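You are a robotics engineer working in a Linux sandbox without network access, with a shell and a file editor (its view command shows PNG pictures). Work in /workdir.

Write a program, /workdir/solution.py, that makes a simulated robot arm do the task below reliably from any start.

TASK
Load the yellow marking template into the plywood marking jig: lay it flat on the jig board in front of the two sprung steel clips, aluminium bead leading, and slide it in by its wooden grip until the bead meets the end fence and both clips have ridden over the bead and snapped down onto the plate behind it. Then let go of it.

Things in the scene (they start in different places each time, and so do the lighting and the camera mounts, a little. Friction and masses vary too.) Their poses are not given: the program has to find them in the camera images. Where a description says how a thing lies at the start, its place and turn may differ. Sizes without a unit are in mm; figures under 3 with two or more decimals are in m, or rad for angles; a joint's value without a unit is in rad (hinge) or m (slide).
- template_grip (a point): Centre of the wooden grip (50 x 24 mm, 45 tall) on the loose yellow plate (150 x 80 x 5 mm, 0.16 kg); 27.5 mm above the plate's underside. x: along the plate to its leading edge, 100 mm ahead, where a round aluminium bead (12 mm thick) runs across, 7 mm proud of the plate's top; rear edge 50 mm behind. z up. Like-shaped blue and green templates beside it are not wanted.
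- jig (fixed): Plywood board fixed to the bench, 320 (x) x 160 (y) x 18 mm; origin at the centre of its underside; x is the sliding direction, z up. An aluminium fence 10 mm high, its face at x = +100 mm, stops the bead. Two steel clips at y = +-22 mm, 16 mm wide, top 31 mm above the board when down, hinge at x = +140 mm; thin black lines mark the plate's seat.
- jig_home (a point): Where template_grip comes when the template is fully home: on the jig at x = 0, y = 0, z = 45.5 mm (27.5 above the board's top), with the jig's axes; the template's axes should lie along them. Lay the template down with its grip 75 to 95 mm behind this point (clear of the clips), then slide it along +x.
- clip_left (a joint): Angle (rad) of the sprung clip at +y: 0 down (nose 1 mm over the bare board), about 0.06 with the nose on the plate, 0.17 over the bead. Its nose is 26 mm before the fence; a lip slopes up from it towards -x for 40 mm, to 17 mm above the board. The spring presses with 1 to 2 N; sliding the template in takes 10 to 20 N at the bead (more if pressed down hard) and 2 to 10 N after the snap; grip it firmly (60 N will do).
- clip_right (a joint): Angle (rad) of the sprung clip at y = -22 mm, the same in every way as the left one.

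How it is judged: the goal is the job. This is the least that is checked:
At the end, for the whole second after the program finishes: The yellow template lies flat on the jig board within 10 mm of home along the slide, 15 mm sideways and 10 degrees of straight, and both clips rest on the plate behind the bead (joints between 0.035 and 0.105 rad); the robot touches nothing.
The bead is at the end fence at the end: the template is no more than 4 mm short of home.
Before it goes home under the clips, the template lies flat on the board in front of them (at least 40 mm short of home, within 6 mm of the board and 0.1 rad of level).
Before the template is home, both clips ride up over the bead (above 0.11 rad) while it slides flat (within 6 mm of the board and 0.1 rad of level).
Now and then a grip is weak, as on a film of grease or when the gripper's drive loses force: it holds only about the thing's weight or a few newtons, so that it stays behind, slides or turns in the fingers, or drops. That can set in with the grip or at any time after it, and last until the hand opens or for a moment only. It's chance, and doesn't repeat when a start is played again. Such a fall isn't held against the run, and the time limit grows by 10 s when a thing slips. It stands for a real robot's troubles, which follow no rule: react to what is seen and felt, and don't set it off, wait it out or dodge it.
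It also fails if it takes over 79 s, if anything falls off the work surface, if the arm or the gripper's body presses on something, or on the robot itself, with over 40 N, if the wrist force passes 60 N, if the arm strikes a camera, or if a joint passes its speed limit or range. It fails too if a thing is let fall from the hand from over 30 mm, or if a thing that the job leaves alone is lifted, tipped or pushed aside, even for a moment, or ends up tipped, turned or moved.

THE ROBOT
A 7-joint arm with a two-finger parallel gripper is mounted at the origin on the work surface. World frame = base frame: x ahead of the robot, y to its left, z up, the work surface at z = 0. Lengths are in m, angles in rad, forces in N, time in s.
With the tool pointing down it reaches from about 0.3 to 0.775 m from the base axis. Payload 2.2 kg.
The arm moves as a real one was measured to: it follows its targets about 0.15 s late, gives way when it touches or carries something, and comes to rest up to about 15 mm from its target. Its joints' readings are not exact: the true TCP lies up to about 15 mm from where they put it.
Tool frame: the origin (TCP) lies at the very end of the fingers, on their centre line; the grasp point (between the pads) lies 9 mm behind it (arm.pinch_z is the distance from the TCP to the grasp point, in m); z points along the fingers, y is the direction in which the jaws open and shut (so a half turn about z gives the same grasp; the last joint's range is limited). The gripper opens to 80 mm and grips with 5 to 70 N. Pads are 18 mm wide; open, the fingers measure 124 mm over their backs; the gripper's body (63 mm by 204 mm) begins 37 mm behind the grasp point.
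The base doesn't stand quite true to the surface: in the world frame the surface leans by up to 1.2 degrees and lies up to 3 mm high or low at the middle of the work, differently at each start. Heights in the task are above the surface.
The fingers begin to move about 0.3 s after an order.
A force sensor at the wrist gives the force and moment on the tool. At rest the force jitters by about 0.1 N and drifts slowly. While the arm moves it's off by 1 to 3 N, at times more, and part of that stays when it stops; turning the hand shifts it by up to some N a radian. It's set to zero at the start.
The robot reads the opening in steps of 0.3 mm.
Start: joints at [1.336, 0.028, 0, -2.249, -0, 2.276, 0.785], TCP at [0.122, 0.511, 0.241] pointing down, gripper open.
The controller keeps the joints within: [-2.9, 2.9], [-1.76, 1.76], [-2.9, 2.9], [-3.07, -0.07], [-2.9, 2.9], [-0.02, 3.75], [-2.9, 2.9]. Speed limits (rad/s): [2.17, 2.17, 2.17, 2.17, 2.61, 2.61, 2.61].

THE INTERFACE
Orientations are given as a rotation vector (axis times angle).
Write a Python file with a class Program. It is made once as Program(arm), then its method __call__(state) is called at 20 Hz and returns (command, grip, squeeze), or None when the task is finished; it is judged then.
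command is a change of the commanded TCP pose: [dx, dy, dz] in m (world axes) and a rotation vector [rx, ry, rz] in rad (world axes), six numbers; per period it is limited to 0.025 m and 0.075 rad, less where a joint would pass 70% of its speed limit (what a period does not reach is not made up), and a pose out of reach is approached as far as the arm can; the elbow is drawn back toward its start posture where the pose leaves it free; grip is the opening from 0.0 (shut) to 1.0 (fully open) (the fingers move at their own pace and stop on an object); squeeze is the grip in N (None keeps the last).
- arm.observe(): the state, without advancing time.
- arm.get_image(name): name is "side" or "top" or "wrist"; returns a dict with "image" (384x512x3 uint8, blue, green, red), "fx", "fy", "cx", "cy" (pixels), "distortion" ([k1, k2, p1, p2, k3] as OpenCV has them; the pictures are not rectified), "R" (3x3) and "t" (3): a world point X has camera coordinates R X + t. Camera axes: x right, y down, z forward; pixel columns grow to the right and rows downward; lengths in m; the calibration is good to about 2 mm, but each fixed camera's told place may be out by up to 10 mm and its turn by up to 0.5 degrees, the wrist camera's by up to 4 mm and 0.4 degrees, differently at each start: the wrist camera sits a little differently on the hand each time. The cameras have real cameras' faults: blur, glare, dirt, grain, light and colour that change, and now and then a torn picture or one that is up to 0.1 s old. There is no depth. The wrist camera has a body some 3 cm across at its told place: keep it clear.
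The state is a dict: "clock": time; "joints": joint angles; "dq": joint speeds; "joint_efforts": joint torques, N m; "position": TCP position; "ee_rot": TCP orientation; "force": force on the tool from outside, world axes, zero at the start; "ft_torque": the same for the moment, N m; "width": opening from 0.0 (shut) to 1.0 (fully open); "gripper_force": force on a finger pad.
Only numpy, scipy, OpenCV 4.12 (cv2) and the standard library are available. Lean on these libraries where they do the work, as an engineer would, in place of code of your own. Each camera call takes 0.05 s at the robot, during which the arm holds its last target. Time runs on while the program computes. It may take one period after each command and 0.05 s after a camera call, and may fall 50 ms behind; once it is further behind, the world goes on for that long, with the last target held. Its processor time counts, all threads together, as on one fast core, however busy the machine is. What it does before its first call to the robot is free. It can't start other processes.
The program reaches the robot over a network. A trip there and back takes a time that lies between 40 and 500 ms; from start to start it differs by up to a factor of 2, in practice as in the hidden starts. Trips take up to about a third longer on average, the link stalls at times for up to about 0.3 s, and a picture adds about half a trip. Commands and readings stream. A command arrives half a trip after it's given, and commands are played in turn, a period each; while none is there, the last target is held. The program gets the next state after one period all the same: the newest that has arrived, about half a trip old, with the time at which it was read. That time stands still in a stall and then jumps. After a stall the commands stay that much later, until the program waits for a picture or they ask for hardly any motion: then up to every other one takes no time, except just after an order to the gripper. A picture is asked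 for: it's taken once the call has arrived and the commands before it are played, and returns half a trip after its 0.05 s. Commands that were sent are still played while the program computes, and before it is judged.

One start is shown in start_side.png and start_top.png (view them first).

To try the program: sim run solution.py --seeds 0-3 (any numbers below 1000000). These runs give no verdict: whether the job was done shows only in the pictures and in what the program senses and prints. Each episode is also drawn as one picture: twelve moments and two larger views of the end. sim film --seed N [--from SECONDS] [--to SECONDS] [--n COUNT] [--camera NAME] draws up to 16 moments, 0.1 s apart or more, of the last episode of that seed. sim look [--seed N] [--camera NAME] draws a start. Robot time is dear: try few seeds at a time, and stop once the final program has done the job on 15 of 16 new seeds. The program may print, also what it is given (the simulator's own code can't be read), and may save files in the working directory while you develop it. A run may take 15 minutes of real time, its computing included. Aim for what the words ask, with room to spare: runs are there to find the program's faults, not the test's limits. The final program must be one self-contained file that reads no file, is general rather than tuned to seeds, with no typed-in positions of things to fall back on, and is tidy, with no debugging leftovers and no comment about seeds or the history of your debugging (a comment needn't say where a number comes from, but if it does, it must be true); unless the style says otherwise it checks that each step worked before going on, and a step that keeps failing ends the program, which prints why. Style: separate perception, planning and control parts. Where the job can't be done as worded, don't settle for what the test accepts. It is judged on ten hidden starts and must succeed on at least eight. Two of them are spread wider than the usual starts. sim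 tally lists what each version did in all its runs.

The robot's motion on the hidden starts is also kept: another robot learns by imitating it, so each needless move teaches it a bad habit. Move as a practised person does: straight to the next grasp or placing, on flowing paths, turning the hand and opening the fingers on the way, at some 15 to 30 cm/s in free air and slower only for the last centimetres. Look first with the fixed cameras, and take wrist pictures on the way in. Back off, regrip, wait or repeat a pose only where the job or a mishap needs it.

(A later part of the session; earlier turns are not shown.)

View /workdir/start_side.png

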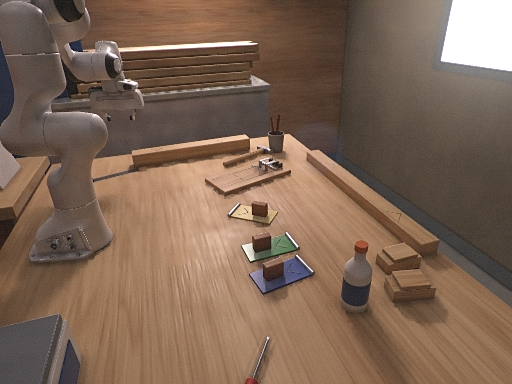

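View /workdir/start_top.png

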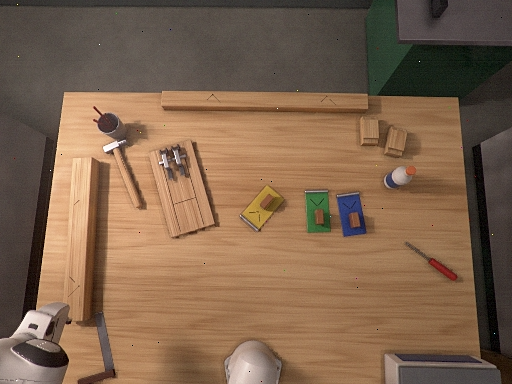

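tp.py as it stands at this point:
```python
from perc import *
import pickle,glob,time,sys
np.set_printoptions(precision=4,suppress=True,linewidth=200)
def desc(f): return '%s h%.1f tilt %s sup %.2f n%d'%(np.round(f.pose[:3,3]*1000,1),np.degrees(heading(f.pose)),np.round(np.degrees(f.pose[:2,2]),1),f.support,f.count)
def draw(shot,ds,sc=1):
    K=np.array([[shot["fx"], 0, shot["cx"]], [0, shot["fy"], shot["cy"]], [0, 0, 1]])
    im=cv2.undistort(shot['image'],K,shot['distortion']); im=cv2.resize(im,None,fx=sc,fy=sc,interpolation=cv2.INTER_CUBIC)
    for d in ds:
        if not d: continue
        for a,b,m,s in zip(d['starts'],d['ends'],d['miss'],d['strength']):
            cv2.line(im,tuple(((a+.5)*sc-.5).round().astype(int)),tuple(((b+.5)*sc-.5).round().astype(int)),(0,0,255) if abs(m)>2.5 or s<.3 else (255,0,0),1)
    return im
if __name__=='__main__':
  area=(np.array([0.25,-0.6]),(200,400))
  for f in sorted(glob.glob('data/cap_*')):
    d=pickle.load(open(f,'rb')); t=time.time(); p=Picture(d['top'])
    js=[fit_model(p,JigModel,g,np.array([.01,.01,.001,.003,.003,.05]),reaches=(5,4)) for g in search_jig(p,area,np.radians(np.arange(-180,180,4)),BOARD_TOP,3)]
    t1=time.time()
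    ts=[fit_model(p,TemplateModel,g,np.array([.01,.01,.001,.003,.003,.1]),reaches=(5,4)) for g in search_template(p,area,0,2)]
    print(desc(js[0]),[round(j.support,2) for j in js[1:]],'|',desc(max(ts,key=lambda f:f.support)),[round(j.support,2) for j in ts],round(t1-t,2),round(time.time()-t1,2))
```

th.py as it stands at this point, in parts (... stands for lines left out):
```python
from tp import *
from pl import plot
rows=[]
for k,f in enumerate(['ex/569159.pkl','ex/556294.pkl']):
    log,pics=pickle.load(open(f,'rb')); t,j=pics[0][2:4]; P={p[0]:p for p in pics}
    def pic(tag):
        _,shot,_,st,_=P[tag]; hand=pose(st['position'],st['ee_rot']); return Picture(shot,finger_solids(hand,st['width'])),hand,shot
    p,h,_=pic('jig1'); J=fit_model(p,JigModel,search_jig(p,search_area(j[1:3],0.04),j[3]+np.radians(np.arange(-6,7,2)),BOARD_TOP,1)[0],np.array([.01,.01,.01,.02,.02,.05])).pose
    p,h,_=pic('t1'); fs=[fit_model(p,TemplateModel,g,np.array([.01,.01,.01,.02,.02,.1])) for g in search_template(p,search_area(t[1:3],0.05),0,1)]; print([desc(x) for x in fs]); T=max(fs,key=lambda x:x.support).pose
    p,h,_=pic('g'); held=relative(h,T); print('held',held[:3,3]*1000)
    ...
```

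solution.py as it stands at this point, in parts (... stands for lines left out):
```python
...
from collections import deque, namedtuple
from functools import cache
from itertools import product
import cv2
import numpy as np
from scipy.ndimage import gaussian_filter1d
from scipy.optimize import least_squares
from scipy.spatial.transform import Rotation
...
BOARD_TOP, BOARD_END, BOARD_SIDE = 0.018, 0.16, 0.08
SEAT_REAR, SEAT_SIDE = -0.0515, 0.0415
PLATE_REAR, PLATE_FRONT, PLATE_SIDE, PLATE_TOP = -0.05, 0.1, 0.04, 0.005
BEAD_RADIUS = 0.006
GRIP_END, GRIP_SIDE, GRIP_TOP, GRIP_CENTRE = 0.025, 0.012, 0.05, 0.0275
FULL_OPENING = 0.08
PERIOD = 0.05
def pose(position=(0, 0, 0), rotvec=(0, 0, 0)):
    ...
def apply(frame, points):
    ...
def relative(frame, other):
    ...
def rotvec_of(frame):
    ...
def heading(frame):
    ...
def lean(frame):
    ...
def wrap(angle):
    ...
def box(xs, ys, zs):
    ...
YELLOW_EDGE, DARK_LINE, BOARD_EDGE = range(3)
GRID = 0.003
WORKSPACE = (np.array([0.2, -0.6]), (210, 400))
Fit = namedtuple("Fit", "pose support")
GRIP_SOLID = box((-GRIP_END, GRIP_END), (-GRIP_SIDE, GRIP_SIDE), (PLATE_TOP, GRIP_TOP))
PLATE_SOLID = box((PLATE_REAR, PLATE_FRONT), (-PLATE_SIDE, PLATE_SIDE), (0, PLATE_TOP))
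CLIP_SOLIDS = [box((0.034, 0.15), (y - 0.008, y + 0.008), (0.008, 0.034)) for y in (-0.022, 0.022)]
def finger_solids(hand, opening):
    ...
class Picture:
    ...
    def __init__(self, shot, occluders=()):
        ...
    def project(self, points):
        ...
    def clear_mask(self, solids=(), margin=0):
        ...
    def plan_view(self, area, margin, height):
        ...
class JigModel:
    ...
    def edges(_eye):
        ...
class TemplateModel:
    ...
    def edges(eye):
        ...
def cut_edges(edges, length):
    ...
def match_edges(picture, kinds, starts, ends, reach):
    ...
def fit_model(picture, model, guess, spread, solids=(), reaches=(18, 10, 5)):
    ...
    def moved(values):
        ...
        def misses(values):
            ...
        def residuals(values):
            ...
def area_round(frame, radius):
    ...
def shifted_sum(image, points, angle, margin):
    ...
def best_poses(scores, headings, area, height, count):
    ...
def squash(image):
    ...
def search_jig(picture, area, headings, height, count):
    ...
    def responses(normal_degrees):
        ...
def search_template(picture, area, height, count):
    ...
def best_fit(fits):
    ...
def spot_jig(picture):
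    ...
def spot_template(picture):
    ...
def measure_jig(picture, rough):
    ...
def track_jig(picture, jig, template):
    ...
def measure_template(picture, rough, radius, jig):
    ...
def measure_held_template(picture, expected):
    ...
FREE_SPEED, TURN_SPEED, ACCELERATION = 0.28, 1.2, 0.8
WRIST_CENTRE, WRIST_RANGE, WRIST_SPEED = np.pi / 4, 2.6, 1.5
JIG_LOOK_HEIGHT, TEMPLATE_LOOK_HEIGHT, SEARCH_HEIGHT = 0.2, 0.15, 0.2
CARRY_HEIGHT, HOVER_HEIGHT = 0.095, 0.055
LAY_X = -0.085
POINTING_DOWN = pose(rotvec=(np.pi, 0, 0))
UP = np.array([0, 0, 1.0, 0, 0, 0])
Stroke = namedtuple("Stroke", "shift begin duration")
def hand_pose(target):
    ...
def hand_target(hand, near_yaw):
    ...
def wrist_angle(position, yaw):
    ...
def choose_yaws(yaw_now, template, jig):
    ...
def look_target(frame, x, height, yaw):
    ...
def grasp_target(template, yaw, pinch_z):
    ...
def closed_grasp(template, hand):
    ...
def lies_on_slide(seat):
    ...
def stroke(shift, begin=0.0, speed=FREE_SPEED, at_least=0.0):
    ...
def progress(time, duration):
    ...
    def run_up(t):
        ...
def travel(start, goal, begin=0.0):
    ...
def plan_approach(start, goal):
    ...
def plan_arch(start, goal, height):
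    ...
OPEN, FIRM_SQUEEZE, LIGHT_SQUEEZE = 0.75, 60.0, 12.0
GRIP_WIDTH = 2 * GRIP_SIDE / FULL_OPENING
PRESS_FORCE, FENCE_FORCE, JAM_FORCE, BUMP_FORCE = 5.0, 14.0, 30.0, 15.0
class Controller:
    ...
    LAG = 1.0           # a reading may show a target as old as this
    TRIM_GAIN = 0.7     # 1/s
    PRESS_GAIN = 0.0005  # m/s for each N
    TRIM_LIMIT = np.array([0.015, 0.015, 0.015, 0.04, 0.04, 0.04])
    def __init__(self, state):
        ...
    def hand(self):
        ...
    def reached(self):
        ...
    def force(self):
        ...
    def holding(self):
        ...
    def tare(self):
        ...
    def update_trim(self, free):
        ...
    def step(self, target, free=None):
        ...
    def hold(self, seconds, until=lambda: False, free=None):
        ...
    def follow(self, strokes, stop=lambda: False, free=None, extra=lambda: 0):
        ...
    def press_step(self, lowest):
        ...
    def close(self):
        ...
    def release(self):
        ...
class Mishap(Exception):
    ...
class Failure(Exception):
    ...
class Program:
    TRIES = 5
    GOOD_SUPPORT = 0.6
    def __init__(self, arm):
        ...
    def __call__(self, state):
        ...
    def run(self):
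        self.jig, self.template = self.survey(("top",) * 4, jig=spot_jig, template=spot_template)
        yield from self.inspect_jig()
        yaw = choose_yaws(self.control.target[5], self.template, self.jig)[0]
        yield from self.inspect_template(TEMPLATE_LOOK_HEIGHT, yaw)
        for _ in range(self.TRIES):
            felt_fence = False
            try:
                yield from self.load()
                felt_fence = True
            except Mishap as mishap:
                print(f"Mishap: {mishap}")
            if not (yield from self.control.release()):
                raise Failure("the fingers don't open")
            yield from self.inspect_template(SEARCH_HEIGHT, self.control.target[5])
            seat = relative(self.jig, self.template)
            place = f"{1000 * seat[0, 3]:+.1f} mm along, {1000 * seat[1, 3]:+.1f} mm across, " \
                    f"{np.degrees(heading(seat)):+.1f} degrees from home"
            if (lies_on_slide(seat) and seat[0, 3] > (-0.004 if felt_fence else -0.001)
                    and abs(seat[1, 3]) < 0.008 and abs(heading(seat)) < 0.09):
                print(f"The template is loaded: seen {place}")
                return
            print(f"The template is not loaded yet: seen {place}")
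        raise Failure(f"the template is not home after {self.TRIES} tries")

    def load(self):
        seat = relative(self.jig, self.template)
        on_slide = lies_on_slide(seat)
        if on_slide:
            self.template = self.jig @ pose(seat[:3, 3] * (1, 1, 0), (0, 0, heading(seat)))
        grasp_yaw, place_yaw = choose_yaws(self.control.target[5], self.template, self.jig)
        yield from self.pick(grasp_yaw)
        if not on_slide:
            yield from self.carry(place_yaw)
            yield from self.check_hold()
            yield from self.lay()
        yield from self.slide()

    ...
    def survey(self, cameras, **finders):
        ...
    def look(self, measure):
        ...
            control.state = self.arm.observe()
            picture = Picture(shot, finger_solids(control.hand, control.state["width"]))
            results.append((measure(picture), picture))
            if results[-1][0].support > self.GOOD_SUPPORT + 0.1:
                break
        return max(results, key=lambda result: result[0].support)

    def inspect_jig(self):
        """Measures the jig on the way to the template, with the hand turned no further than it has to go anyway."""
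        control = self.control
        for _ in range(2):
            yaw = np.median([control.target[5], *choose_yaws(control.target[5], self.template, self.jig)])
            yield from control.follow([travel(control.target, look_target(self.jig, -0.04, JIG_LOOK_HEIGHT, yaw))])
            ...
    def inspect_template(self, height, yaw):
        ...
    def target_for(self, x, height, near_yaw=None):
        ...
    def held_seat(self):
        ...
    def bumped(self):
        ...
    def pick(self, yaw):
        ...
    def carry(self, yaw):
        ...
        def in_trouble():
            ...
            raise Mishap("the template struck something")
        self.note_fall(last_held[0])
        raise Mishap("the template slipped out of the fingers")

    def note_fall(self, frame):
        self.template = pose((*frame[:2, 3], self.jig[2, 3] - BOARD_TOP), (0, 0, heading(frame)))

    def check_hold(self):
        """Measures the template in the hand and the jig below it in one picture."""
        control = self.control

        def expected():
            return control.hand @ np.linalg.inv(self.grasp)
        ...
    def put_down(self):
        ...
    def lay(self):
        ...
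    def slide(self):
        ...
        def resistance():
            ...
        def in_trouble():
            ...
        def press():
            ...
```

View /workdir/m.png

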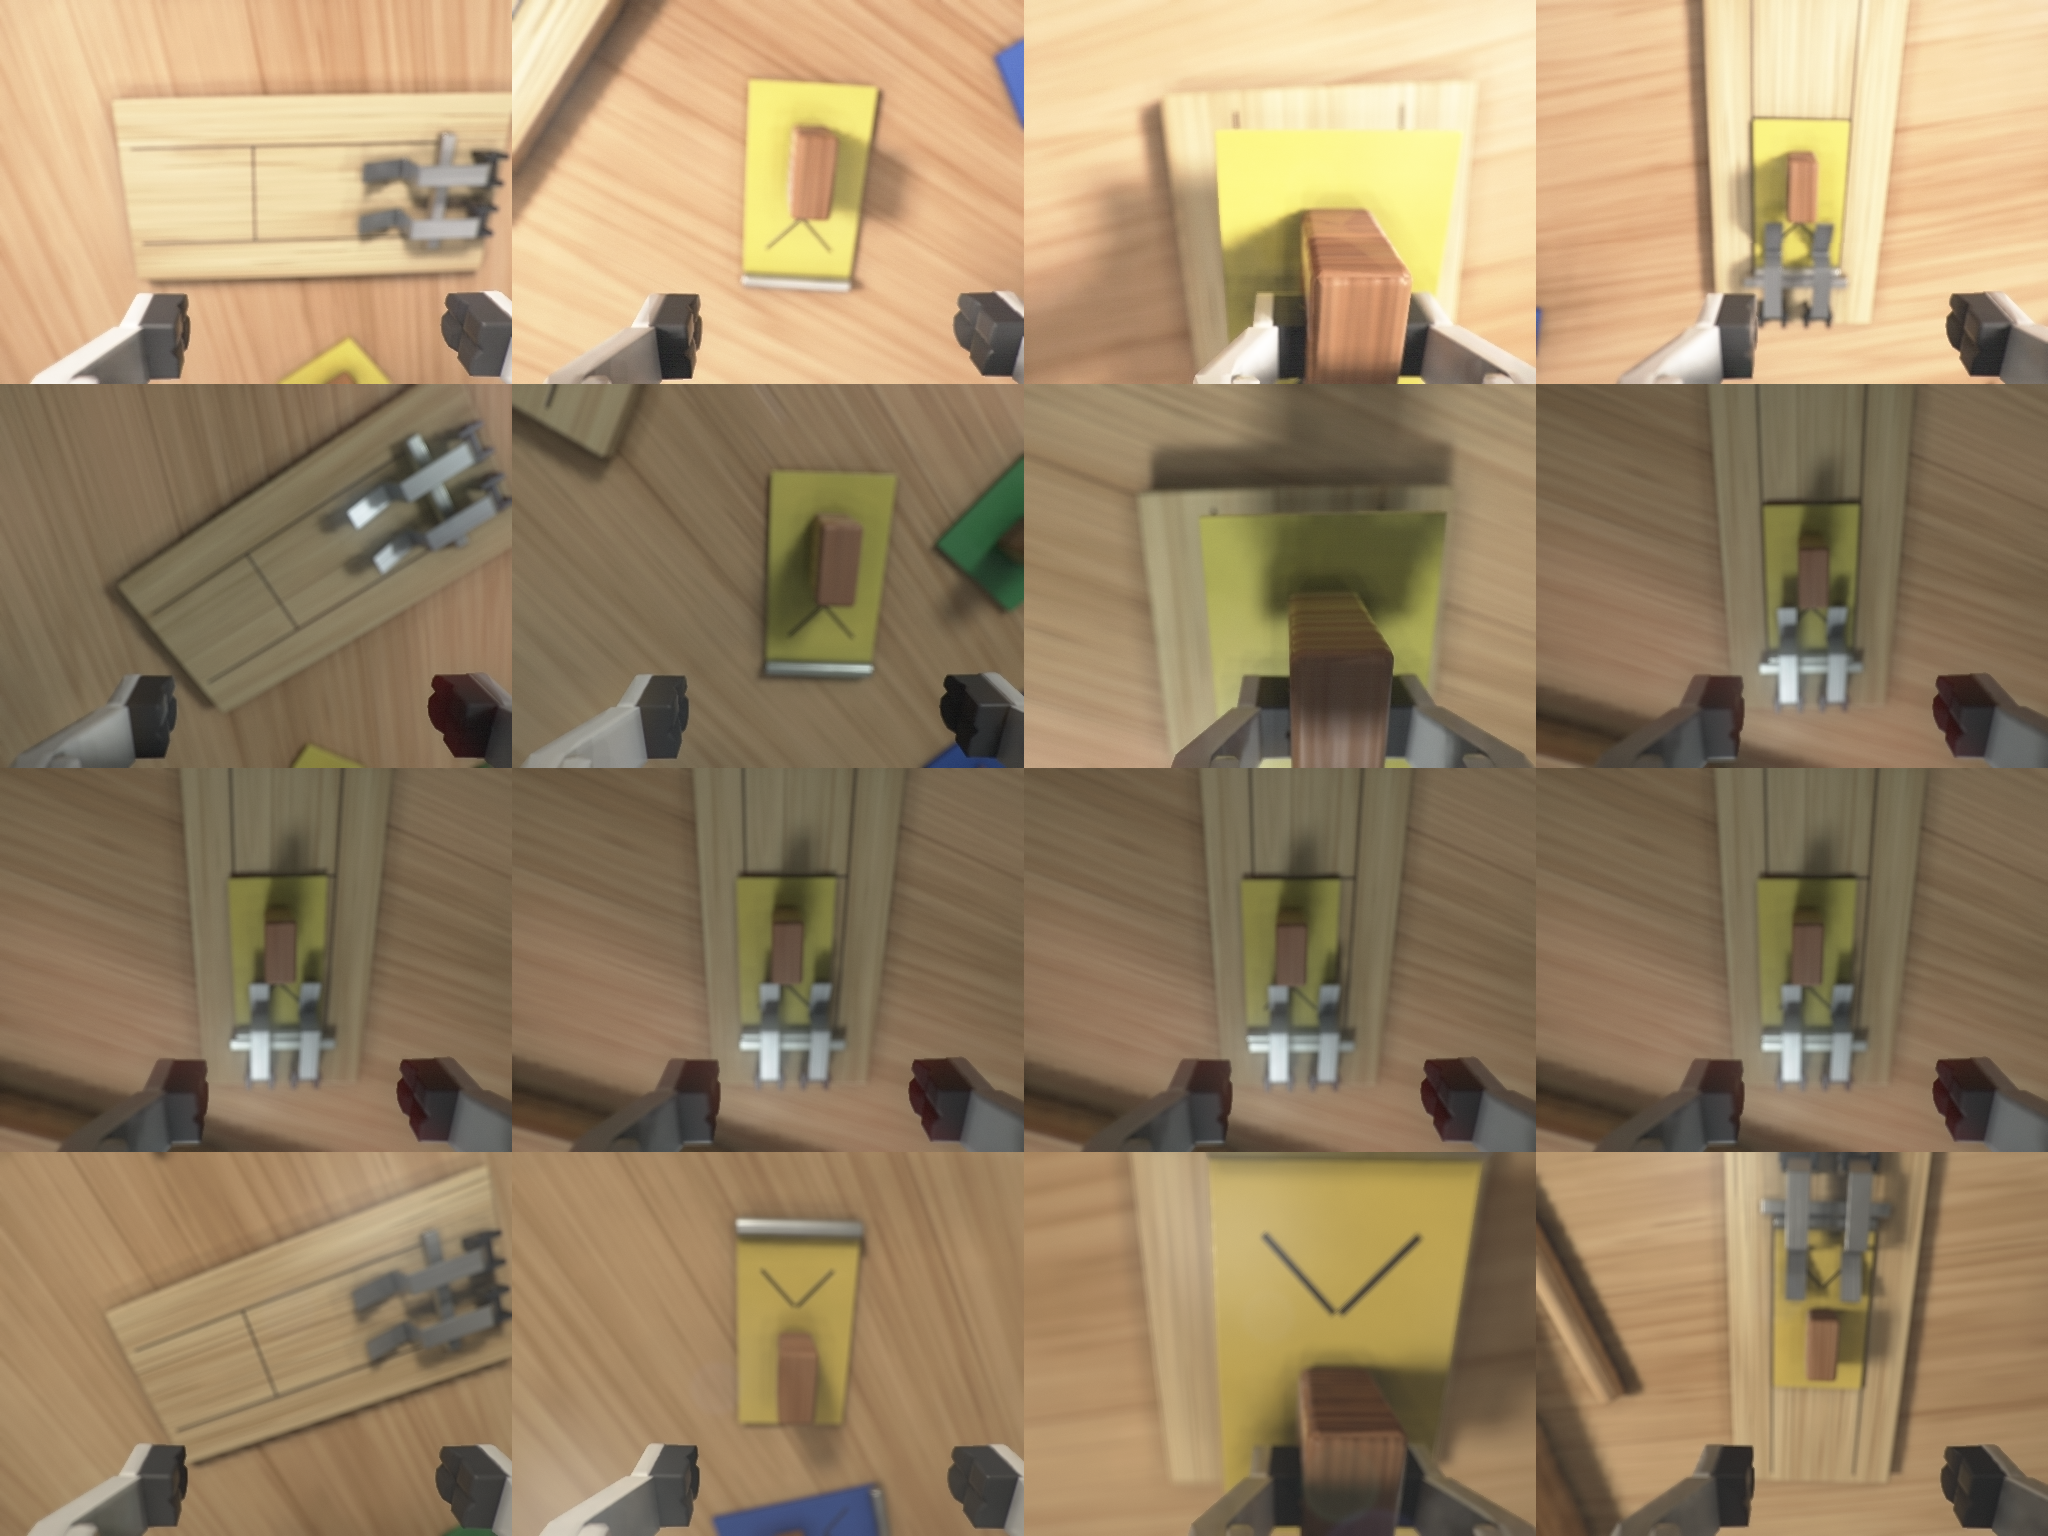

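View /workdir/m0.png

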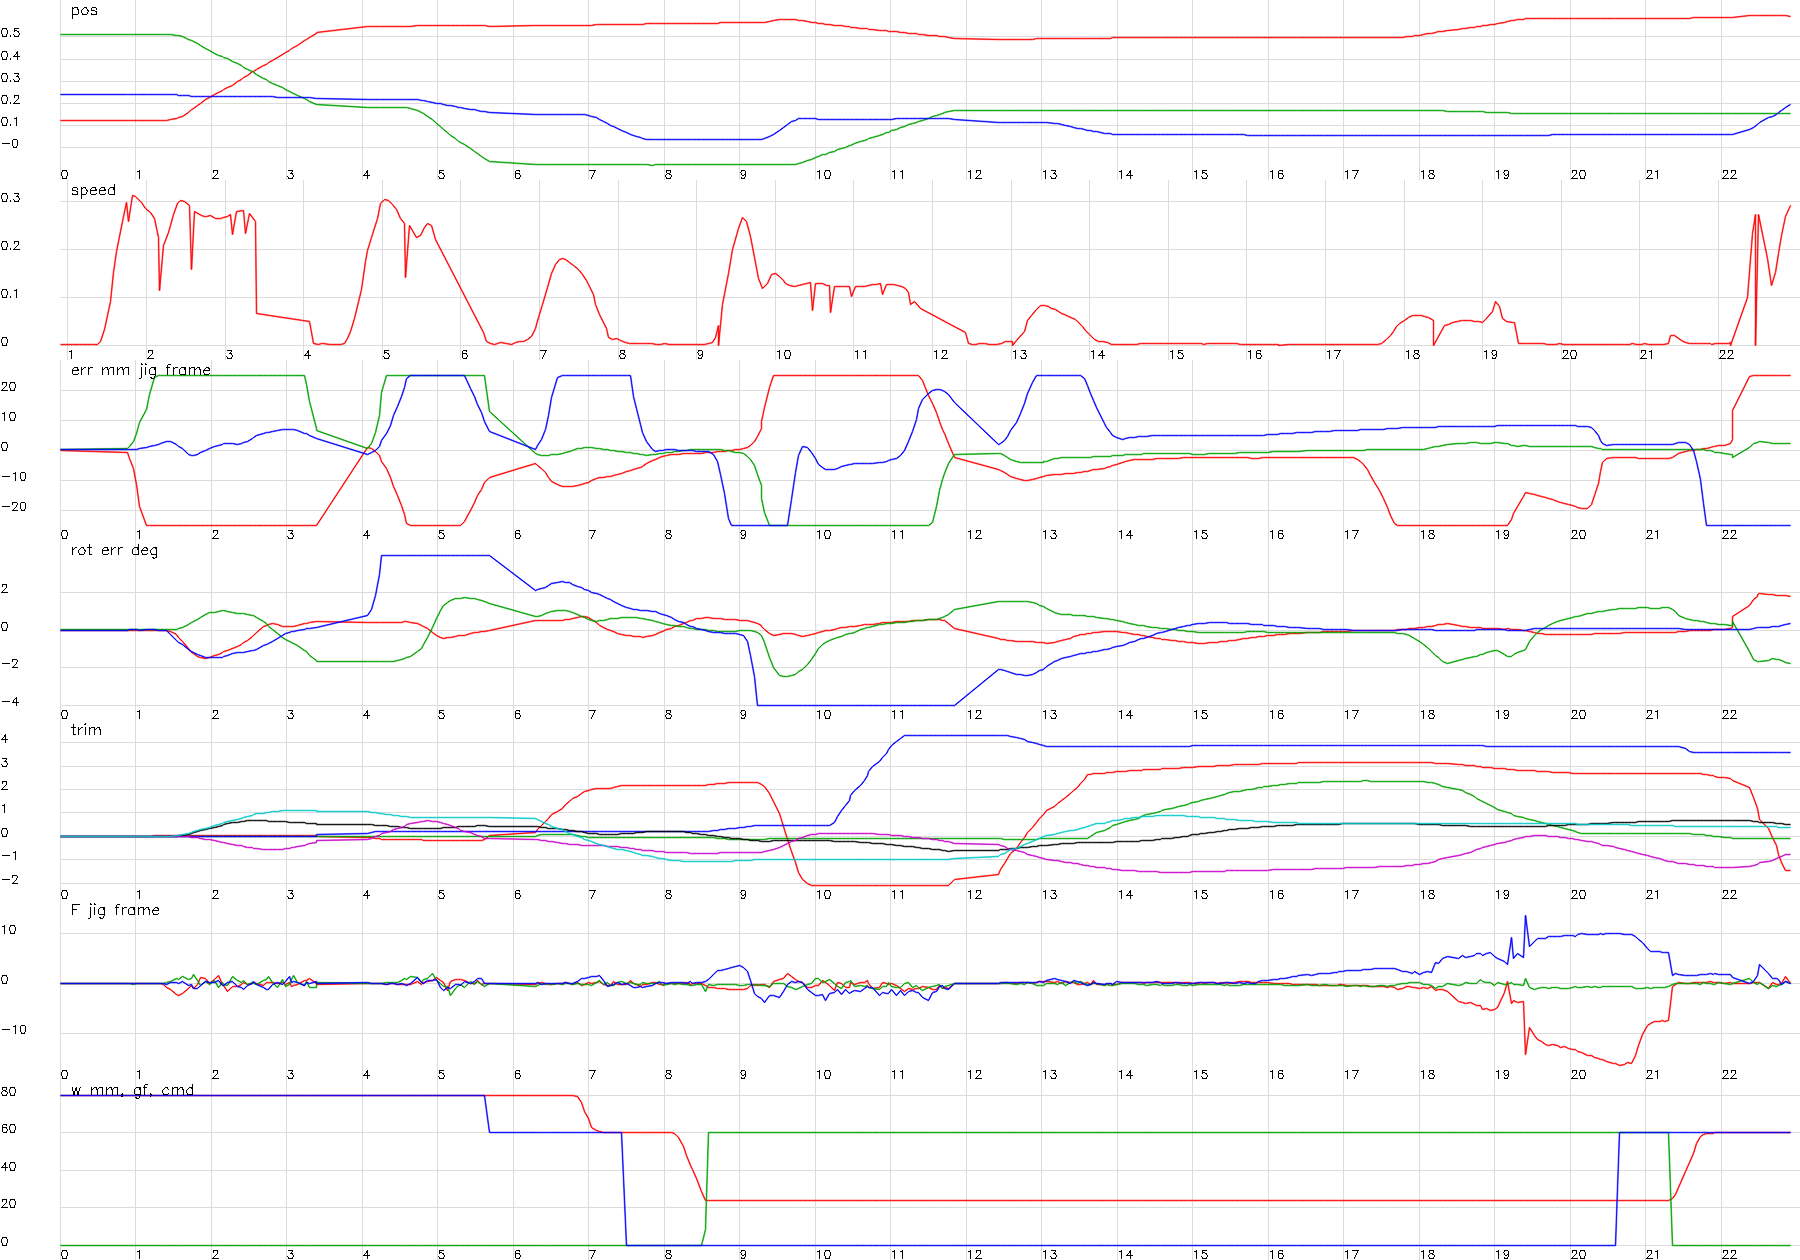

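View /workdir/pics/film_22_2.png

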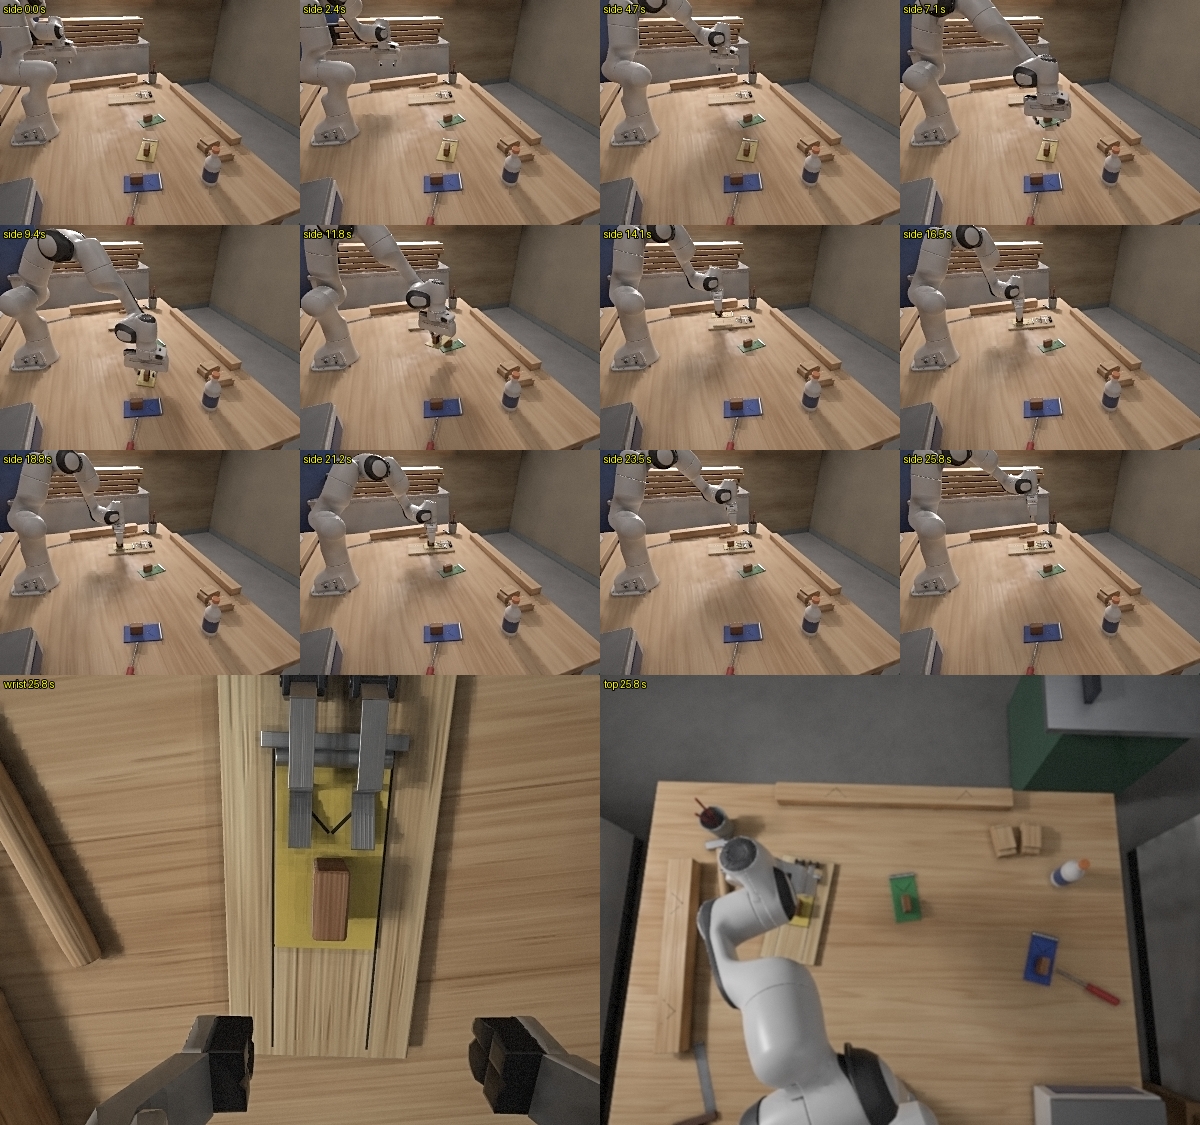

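```bash
cd /workdir; cat > ov.py <<'E'
from solution import *
import solution,pickle,sys
np.set_printoptions(precision=1,suppress=True,linewidth=200)
def desc(P): return '%s h%.1f tilt %s'%(np.round(P[:3,3]*1000,1),np.degrees(heading(P)),np.round(np.degrees(P[:2,2]),1))
def draw(p,shot,items,sc=1.3):
    K=np.array([[shot["fx"], 0, shot["cx"]], [0, shot["fy"], shot["cy"]], [0, 0, 1]])
    im=cv2.resize(cv2.undistort(shot['image'],K,shot['distortion']),None,fx=sc,fy=sc,interpolation=cv2.INTER_CUBIC)
    im=cv2.normalize(im,None,0,255,cv2.NORM_MINMAX)
    for model,P,col in items:
        k,a,b=cut_edges(model.edges(apply(np.linalg.inv(P),p.centre)),0.012)
        f,n,s,st=match_edges(p,k,apply(P,a),apply(P,b),6)
        m=p.project(apply(P,(a+b)/2)); miss=((m-f)*n).sum(1)/st
        for q,mm,ss in zip(m,miss,s):
            cv2.circle(im,tuple((((q+.5)*sc-.5)*16).round().astype(int)),22,col if abs(mm)<2.5 and ss>.5 else (0,0,255),-1,cv2.LINE_AA,4)
    return im
def load(f):
    log,pics,J,T=pickle.load(open(f,'rb')); out=[]
    for n,shot,st,ph,j,t,g in pics:
        if n=='wrist':
            h=pose(st['position'],st['ee_rot']); out.append((Picture(shot,finger_solids(h,st['width'])),shot,h,ph,j,t,g))
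    return out
if __name__=='__main__':
  rows=[]
  for f in sys.argv[1:]:
    row=[]; L=load(f); print(f)
    for p,shot,h,ph,j,t,g in L[:4]:
        if ph=='inspect_jig':
            fit=measure_jig(p,j); J0=fit.pose; print(' jig',desc(J0),round(fit.support,2)); row.append(draw(p,shot,[(JigModel,J0,(255,0,0))]))
        elif ph=='check_hold':
            e=h@np.linalg.inv(g); fit=measure_held_template(p,e); J=track_jig(p,j,fit.pose); print(' held',desc(relative(e,fit.pose)),round(fit.support,2),' jig',desc(relative(J0,J))); row.append(draw(p,shot,[(JigModel,J,(255,0,0)),(TemplateModel,fit.pose,(0,160,0))]))
        elif g is not None:
            fit=measure_template(p,t,0.12,j); J=track_jig(p,j,fit.pose); print(' end jig',desc(relative(J0,J)),' seat',desc(relative(J,fit.pose))); row.append(draw(p,shot,[(JigModel,J,(255,0,0)),(TemplateModel,fit.pose,(0,160,0))]))
    rows.append(np.hstack(row))
  cv2.imwrite('m.png',np.vstack(rows))
E
python3 ov.py logs/14691_7023.pkl logs/14735_7025.pkl logs/14691_7027.pkl logs/14734_7029.pkl
```

View /workdir/m.png

```text
logs/14691_7023.pkl
 jig [578.8 150.1  36.6] h-12.0 tilt [ 0.3 -1.3] 0.85
 held [-1.6  1.  -5. ] h-0.3 tilt [-0.1  0.1] 0.94  jig [ 2.6  3.4 -1.3] h0.0 tilt [-0.1 -0. ]
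 end jig [ 1.8 -1.2 -4.2] h0.0 tilt [-0.2 -0. ]  seat [-1.1 -0.1  6.7] h0.4 tilt [-0.1  1.8]
logs/14735_7025.pkl
 jig [598.5 154.2  27.6] h20.1 tilt [1.2 0.7] 0.83
 held [-3.3 -2.6 -5.4] h0.7 tilt [-1.4 -0.1] 0.94  jig [ 5.1 -1.8  0.2] h0.1 tilt [0. 0.]
 end jig [ 7.8 -6.8 -1.9] h-0.3 tilt [0.1 0. ]  seat [-6.   0.5  6.9] h0.2 tilt [-1.2 -0.1]
logs/14691_7027.pkl
 jig [542.1 258.3  31. ] h-10.0 tilt [0.9 0.1] 0.75
 held [-1.  -2.1 -5.8] h-0.8 tilt [-0.   0.3] 0.94  jig [-0.   0.5 -0.1] h0.9 tilt [-0.1 -0. ]
 end jig [ 3.6  1.2 -1.1] h0.2 tilt [-0.2 -0. ]  seat [-3.7 -0.1  4.5] h-0.5 tilt [-0.8 -0.5]
logs/14734_7029.pkl
 jig [487.  295.9  24.4] h7.4 tilt [-0.7  0.7] 0.86
 held [-3.5 -0.1 -2. ] h-0.6 tilt [0.6 0.1] 0.98  jig [-0.1  1.8 -1. ] h0.1 tilt [-0.1  0. ]
 end jig [ 3.5 -1.8 -0.4] h0.2 tilt [-0.3 -0. ]  seat [-5.4  2.7  6.1] h0.0 tilt [1.  0.2]
```

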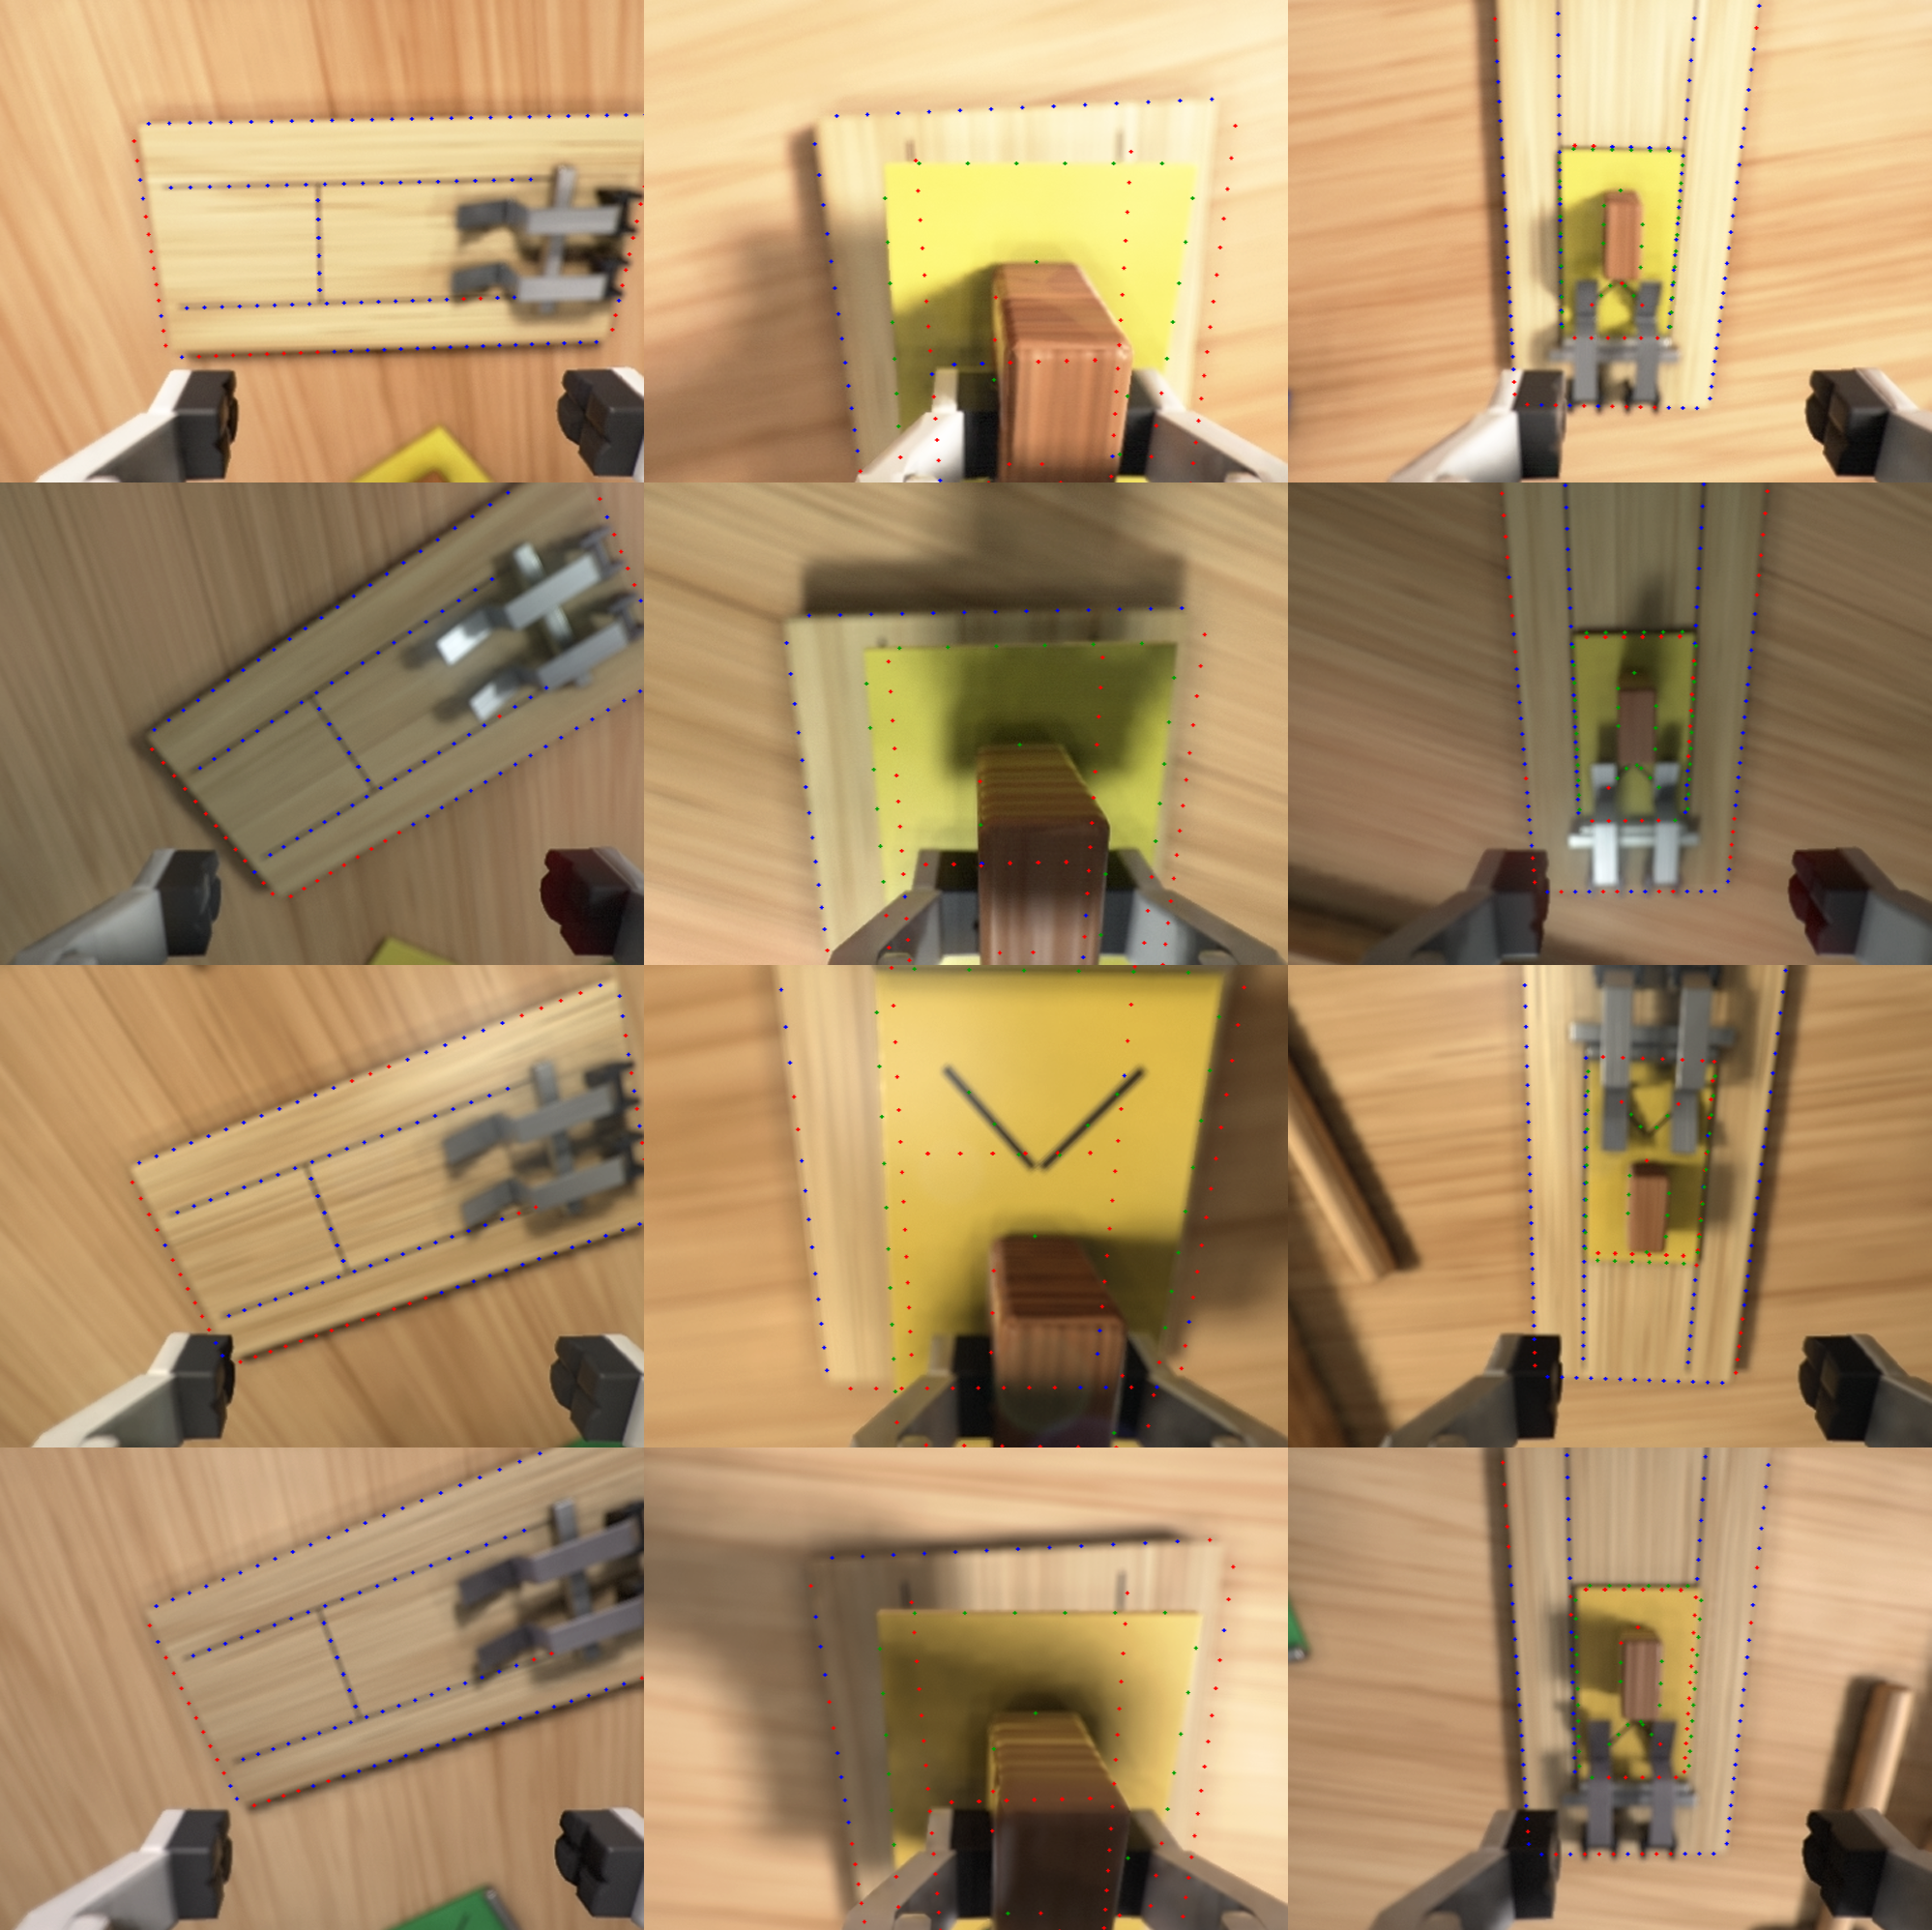

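```bash
cd /workdir; cat > geo.py <<'E'
from ov import *
import glob
ims=[]
for f in sorted(glob.glob('logs/*.pkl')):
    L=load(f); p,shot,h,ph,j,t,g=L[0]; J=measure_jig(p,j).pose
    K=np.array([[shot["fx"], 0, shot["cx"]], [0, shot["fy"], shot["cy"]], [0, 0, 1]])
    im=cv2.normalize(cv2.undistort(shot['image'],K,shot['distortion']),None,0,255,cv2.NORM_MINMAX)
    s=.0004; H=p.projection@J@np.array([[s,0,-.18],[0,s,-.1],[0,0,0],[0,0,1]])
    v=cv2.warpPerspective(im,H,(900,500),flags=cv2.INTER_CUBIC|cv2.WARP_INVERSE_MAP)
    for x in(-160,-51.5,100,160):
        for y in range(0,500,25): cv2.line(v,(int((x+180)/.4),y),(int((x+180)/.4),y+3),(255,0,0))
    for y in(-80,-41.5,41.5,80):
        for x in range(0,900,25): cv2.line(v,(x,int((y+100)/.4)),(x+3,int((y+100)/.4)),(255,0,0))
    ims.append(v); print(shot['fx'],shot['fy'],shot['cx'],shot['cy'],shot['distortion']*1000)
cv2.imwrite('m.png',np.vstack([np.hstack(ims[:2]),np.hstack(ims[2:4])]))
E
python3 geo.py; sim film --seed 1 --camera wrist --from 3.6 --to 4.2 --n 2;  sim film --seed 3 --camera wrist --from 14 --to 14 --n 1
```

View /workdir/m.png

```text
346.968 346.576 258.32399999999996 191.57999999999998 [-54.6  60.3   0.1   0.9 -19.6]
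346.968 346.576 258.32399999999996 191.57999999999998 [-54.6  60.3   0.1   0.9 -19.6]
346.968 346.576 258.32399999999996 191.57999999999998 [-54.6  60.3   0.1   0.9 -19.6]
346.968 346.576 258.32399999999996 191.57999999999998 [-54.6  60.3   0.1   0.9 -19.6]
picture: /workdir/pics/part_0_1.png
picture: /workdir/pics/part_1_3.png
```

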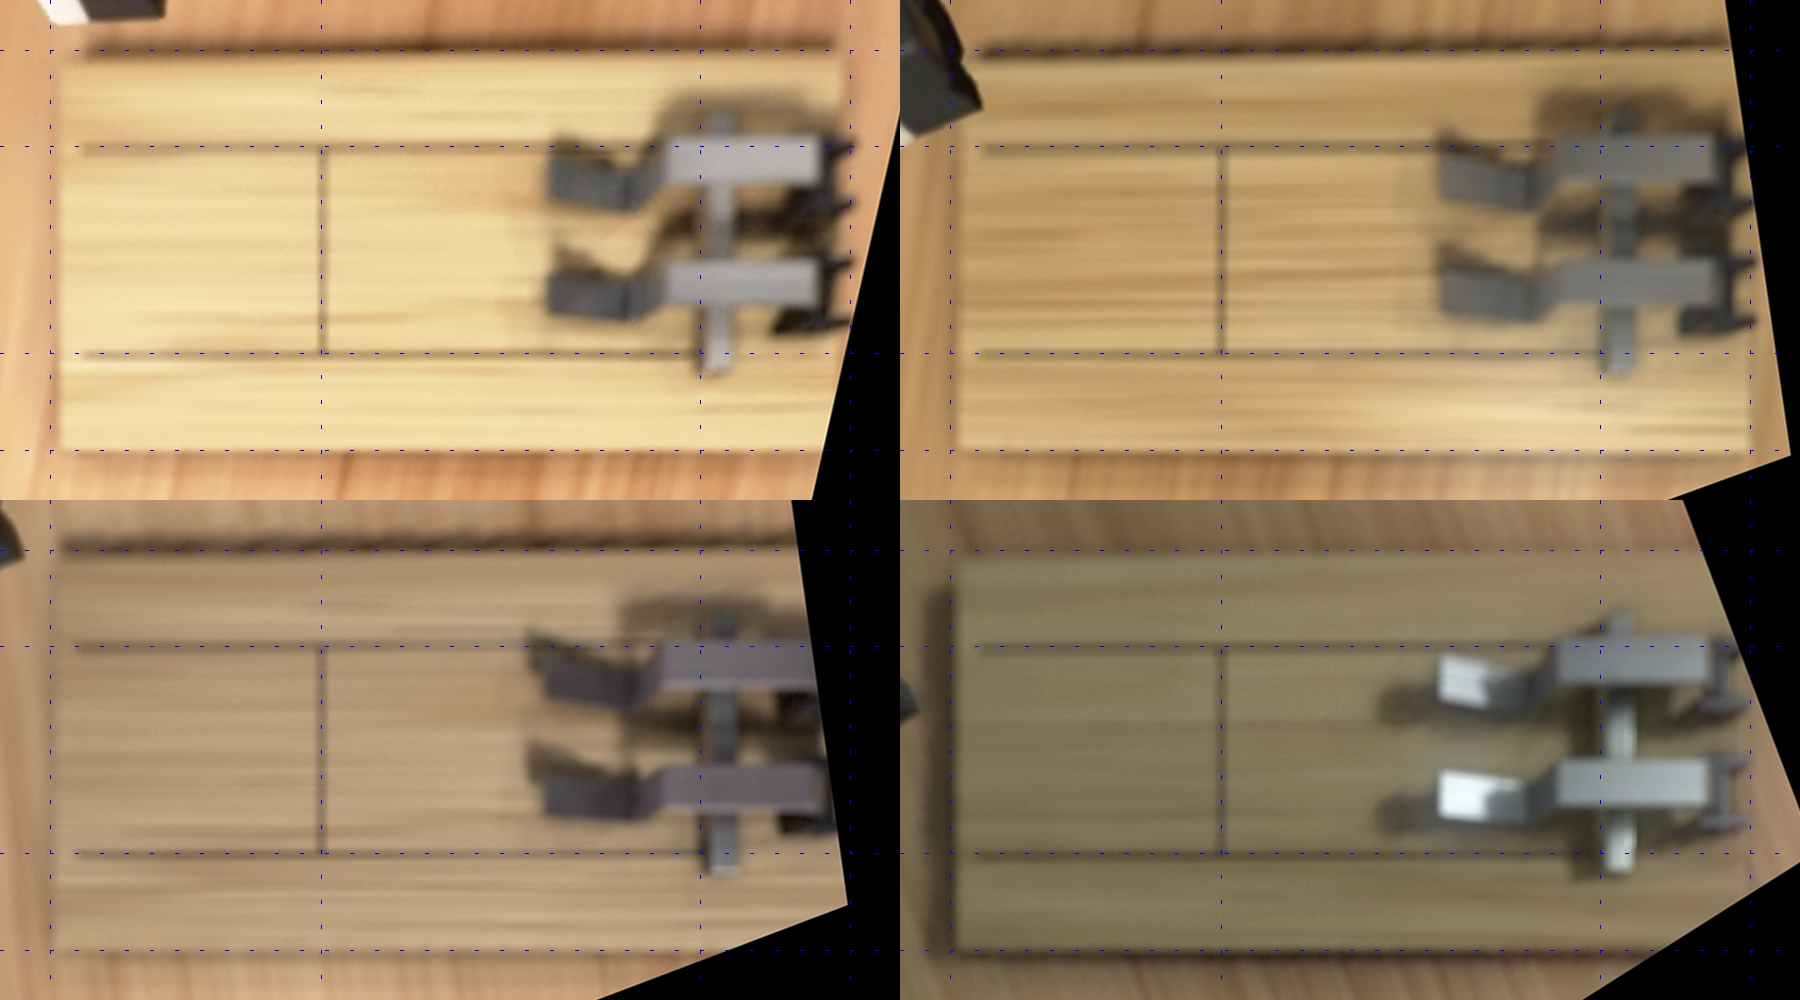

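```bash
cd /workdir; cat > geo2.py <<'E'
from ov import *
import glob
for f in sorted(glob.glob('logs/*.pkl')):
    L=load(f); p,shot,h,ph,j,t,g=L[0]; J=measure_jig(p,j).pose; print(f,desc(J))
    for i in range(3):
        fit=fit_model(p,JigModel,J,(0.01, 0.01, 0.01, 0.02, 0.02, 0.05),reaches=(10,5)); J=fit.pose; print('   ',desc(J),round(fit.support,2))
    out=[]
    for e in JigModel.edges(None):
        k,a,b=cut_edges([e],0.012); fo,n,s,st=match_edges(p,k,apply(J,a),apply(J,b),8); m=p.project(apply(J,(a+b)/2)); miss=((fo-m)*n).sum(1)
        out.append((np.median(miss[:len(miss)//2]),np.median(miss[len(miss)//2:])))
    print(np.array(out).T)
E
python3 geo2.py
```

```text
logs/14691_7023.pkl [578.8 150.1  36.6] h-12.0 tilt [ 0.3 -1.3]
    [578.8 150.3  37.6] h-12.1 tilt [ 0.4 -2.1] 0.9
    [578.9 150.4  38. ] h-12.1 tilt [ 0.4 -2.4] 0.91
    [578.9 150.5  38.3] h-12.1 tilt [ 0.3 -2.5] 0.91
[[ 0.   0.   0.   0.   1.4 -3.4 -0.1  0.5]
 [ 0.1  0.4 -0.1 -0.1  0.1 -2.   0.2  4.1]]
logs/14691_7027.pkl [542.1 258.3  31. ] h-10.0 tilt [0.9 0.1]
    [542.2 258.4  31.4] h-10.0 tilt [ 1.2 -0.1] 0.77
    [542.2 258.4  31.4] h-10.1 tilt [ 1.3 -0.2] 0.78
    [542.2 258.5  31.5] h-10.1 tilt [ 1.3 -0.3] 0.78
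[[ 0.1  0.   0.   0.   2.8 -0.3 -1.4  4.2]
 [-0.4  0.1 -0.1 -0.1  0.   0.1 -0.6  0.9]]
logs/14734_7029.pkl [487.  295.9  24.4] h7.4 tilt [-0.7  0.7]
    [486.9 295.9  24.2] h7.5 tilt [-1.1  1.1] 0.85
    [486.9 295.9  24. ] h7.5 tilt [-1.1  1.4] 0.84
    [486.9 295.9  23.9] h7.5 tilt [-1.1  1.6] 0.84
[[ 0.1 -0.5 -0.2 -0.2  1.7 -1.3  0.   1.8]
 [-0.   0.2  0.2  0.2 -0.   0.7  0.   2.4]]
logs/14735_7025.pkl [598.5 154.2  27.6] h20.1 tilt [1.2 0.7]
    [598.5 154.2  27.6] h20.0 tilt [1.5 0.8] 0.83
    [598.5 154.3  27.6] h20.0 tilt [1.6 0.8] 0.83
    [598.5 154.3  27.6] h20.0 tilt [1.6 0.8] 0.83
[[ 0.  -0.2  0.1  0.1  1.7 -0.6 -0.4  2.7]
 [ 0.1 -0.7 -0.1 -0.1  0.6  1.1 -0.2  2.3]]
```

```bash
cd /workdir; cat > geo3.py <<'E'
from ov import *
import glob
P=[]
for f in sorted(glob.glob('logs/*.pkl')):
    p,shot,h,ph,j,t,g=load(f)[0]; P.append((p,measure_jig(p,j).pose))
for f in ['ex/569159.pkl','ex/556294.pkl']:
    log,pics=pickle.load(open(f,'rb')); t,j=pics[0][2:4]; _,shot,_,st,_=pics[2]; p=Picture(shot,finger_solids(pose(st['position'],st['ee_rot']),1)); P.append((p,measure_jig(p,pose((j[1],j[2],.018),(0,0,j[3]))).pose))
for side in(.0415,.042,.0425,.043):
  for rear in(-.0515,-.052,-.0525,-.053):
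    solution.SEAT_SIDE,solution.SEAT_REAR=side,rear; F=[]; ms=[]
    for p,J in P:
        fit=fit_model(p,JigModel,J,(0.01, 0.01, 0.01, 0.02, 0.02, 0.05)); F.append(fit); J=fit.pose; o=[]
        for e in JigModel.edges(None)[4:]:
            k,a,b=cut_edges([e],0.012); fo,n,s,st=match_edges(p,k,apply(J,a),apply(J,b),8); m=p.project(apply(J,(a+b)/2)); o.append(np.median(((fo-m)*n).sum(1)))
        ms.append(o)
    print(side,rear,round(np.mean([f.support for f in F]),3),np.array([f.pose[2,3]*1000 for f in F]),np.median(ms,0))
E
python3 geo3.py
```

```text
0.0415 -0.0515 0.879 [37.6 31.2 24.2 27.6 32.9 25.7] [ 0.7 -0.1  0.   1.5]
0.0415 -0.052 0.873 [37.6 30.8 24.3 27.8 33.  25.8] [ 0.8 -0.2  0.   1.9]
0.0415 -0.0525 0.872 [37.2 30.4 24.5 27.8 33.1 25.8] [ 0.8 -0.1 -0.   1.3]
0.0415 -0.053 0.877 [37.2 29.9 24.7 28.  33.2 25.8] [ 0.8 -0.3 -0.   0.7]
0.042 -0.0515 0.886 [36.8 28.9 23.8 26.1 31.2 23.6] [ 0.2 -0.4 -0.5  1.3]
0.042 -0.052 0.902 [36.6 28.4 24.  25.8 31.2 23.6] [ 0.2 -1.  -0.5  0.8]
0.042 -0.0525 0.91 [36.1 28.2 24.3 26.4 31.2 23.7] [ 0.2 -1.2 -0.6  0.5]
0.042 -0.053 0.921 [35.5 28.2 24.4 27.1 31.2 23.7] [ 0.3 -0.4 -0.5  0.2]
0.0425 -0.0515 0.845 [30.3 26.9 23.4 23.8 28.9 21.2] [-0.1  0.  -1.5  0.2]
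0.0425 -0.052 0.848 [30.8 27.  23.8 24.3 28.9 21.2] [-0.1  0.1 -1.5  0. ]
0.0425 -0.0525 0.849 [31.5 27.  23.9 24.7 28.9 21.3] [-0.2  0.2 -1.5 -0.1]
0.0425 -0.053 0.851 [32.5 27.2 24.1 24.7 29.  21.3] [-0.2  0.3 -1.5 -0.3]
0.043 -0.0515 0.722 [28.8 26.  21.1 22.9 25.2 17.4] [-0.6 -0.5 -2.5 -0.2]
0.043 -0.052 0.727 [29.2 26.  21.7 22.9 25.2 17.5] [-0.7 -0.4 -2.6 -0.3]
0.043 -0.0525 0.737 [30.1 26.  22.2 22.7 25.3 17.5] [-0.7 -0.7 -2.6 -0.5]
0.043 -0.053 0.721 [30.8 26.  22.6 21.8 25.3 17.6] [-0.7 -0.9 -2.6 -0.8]
```

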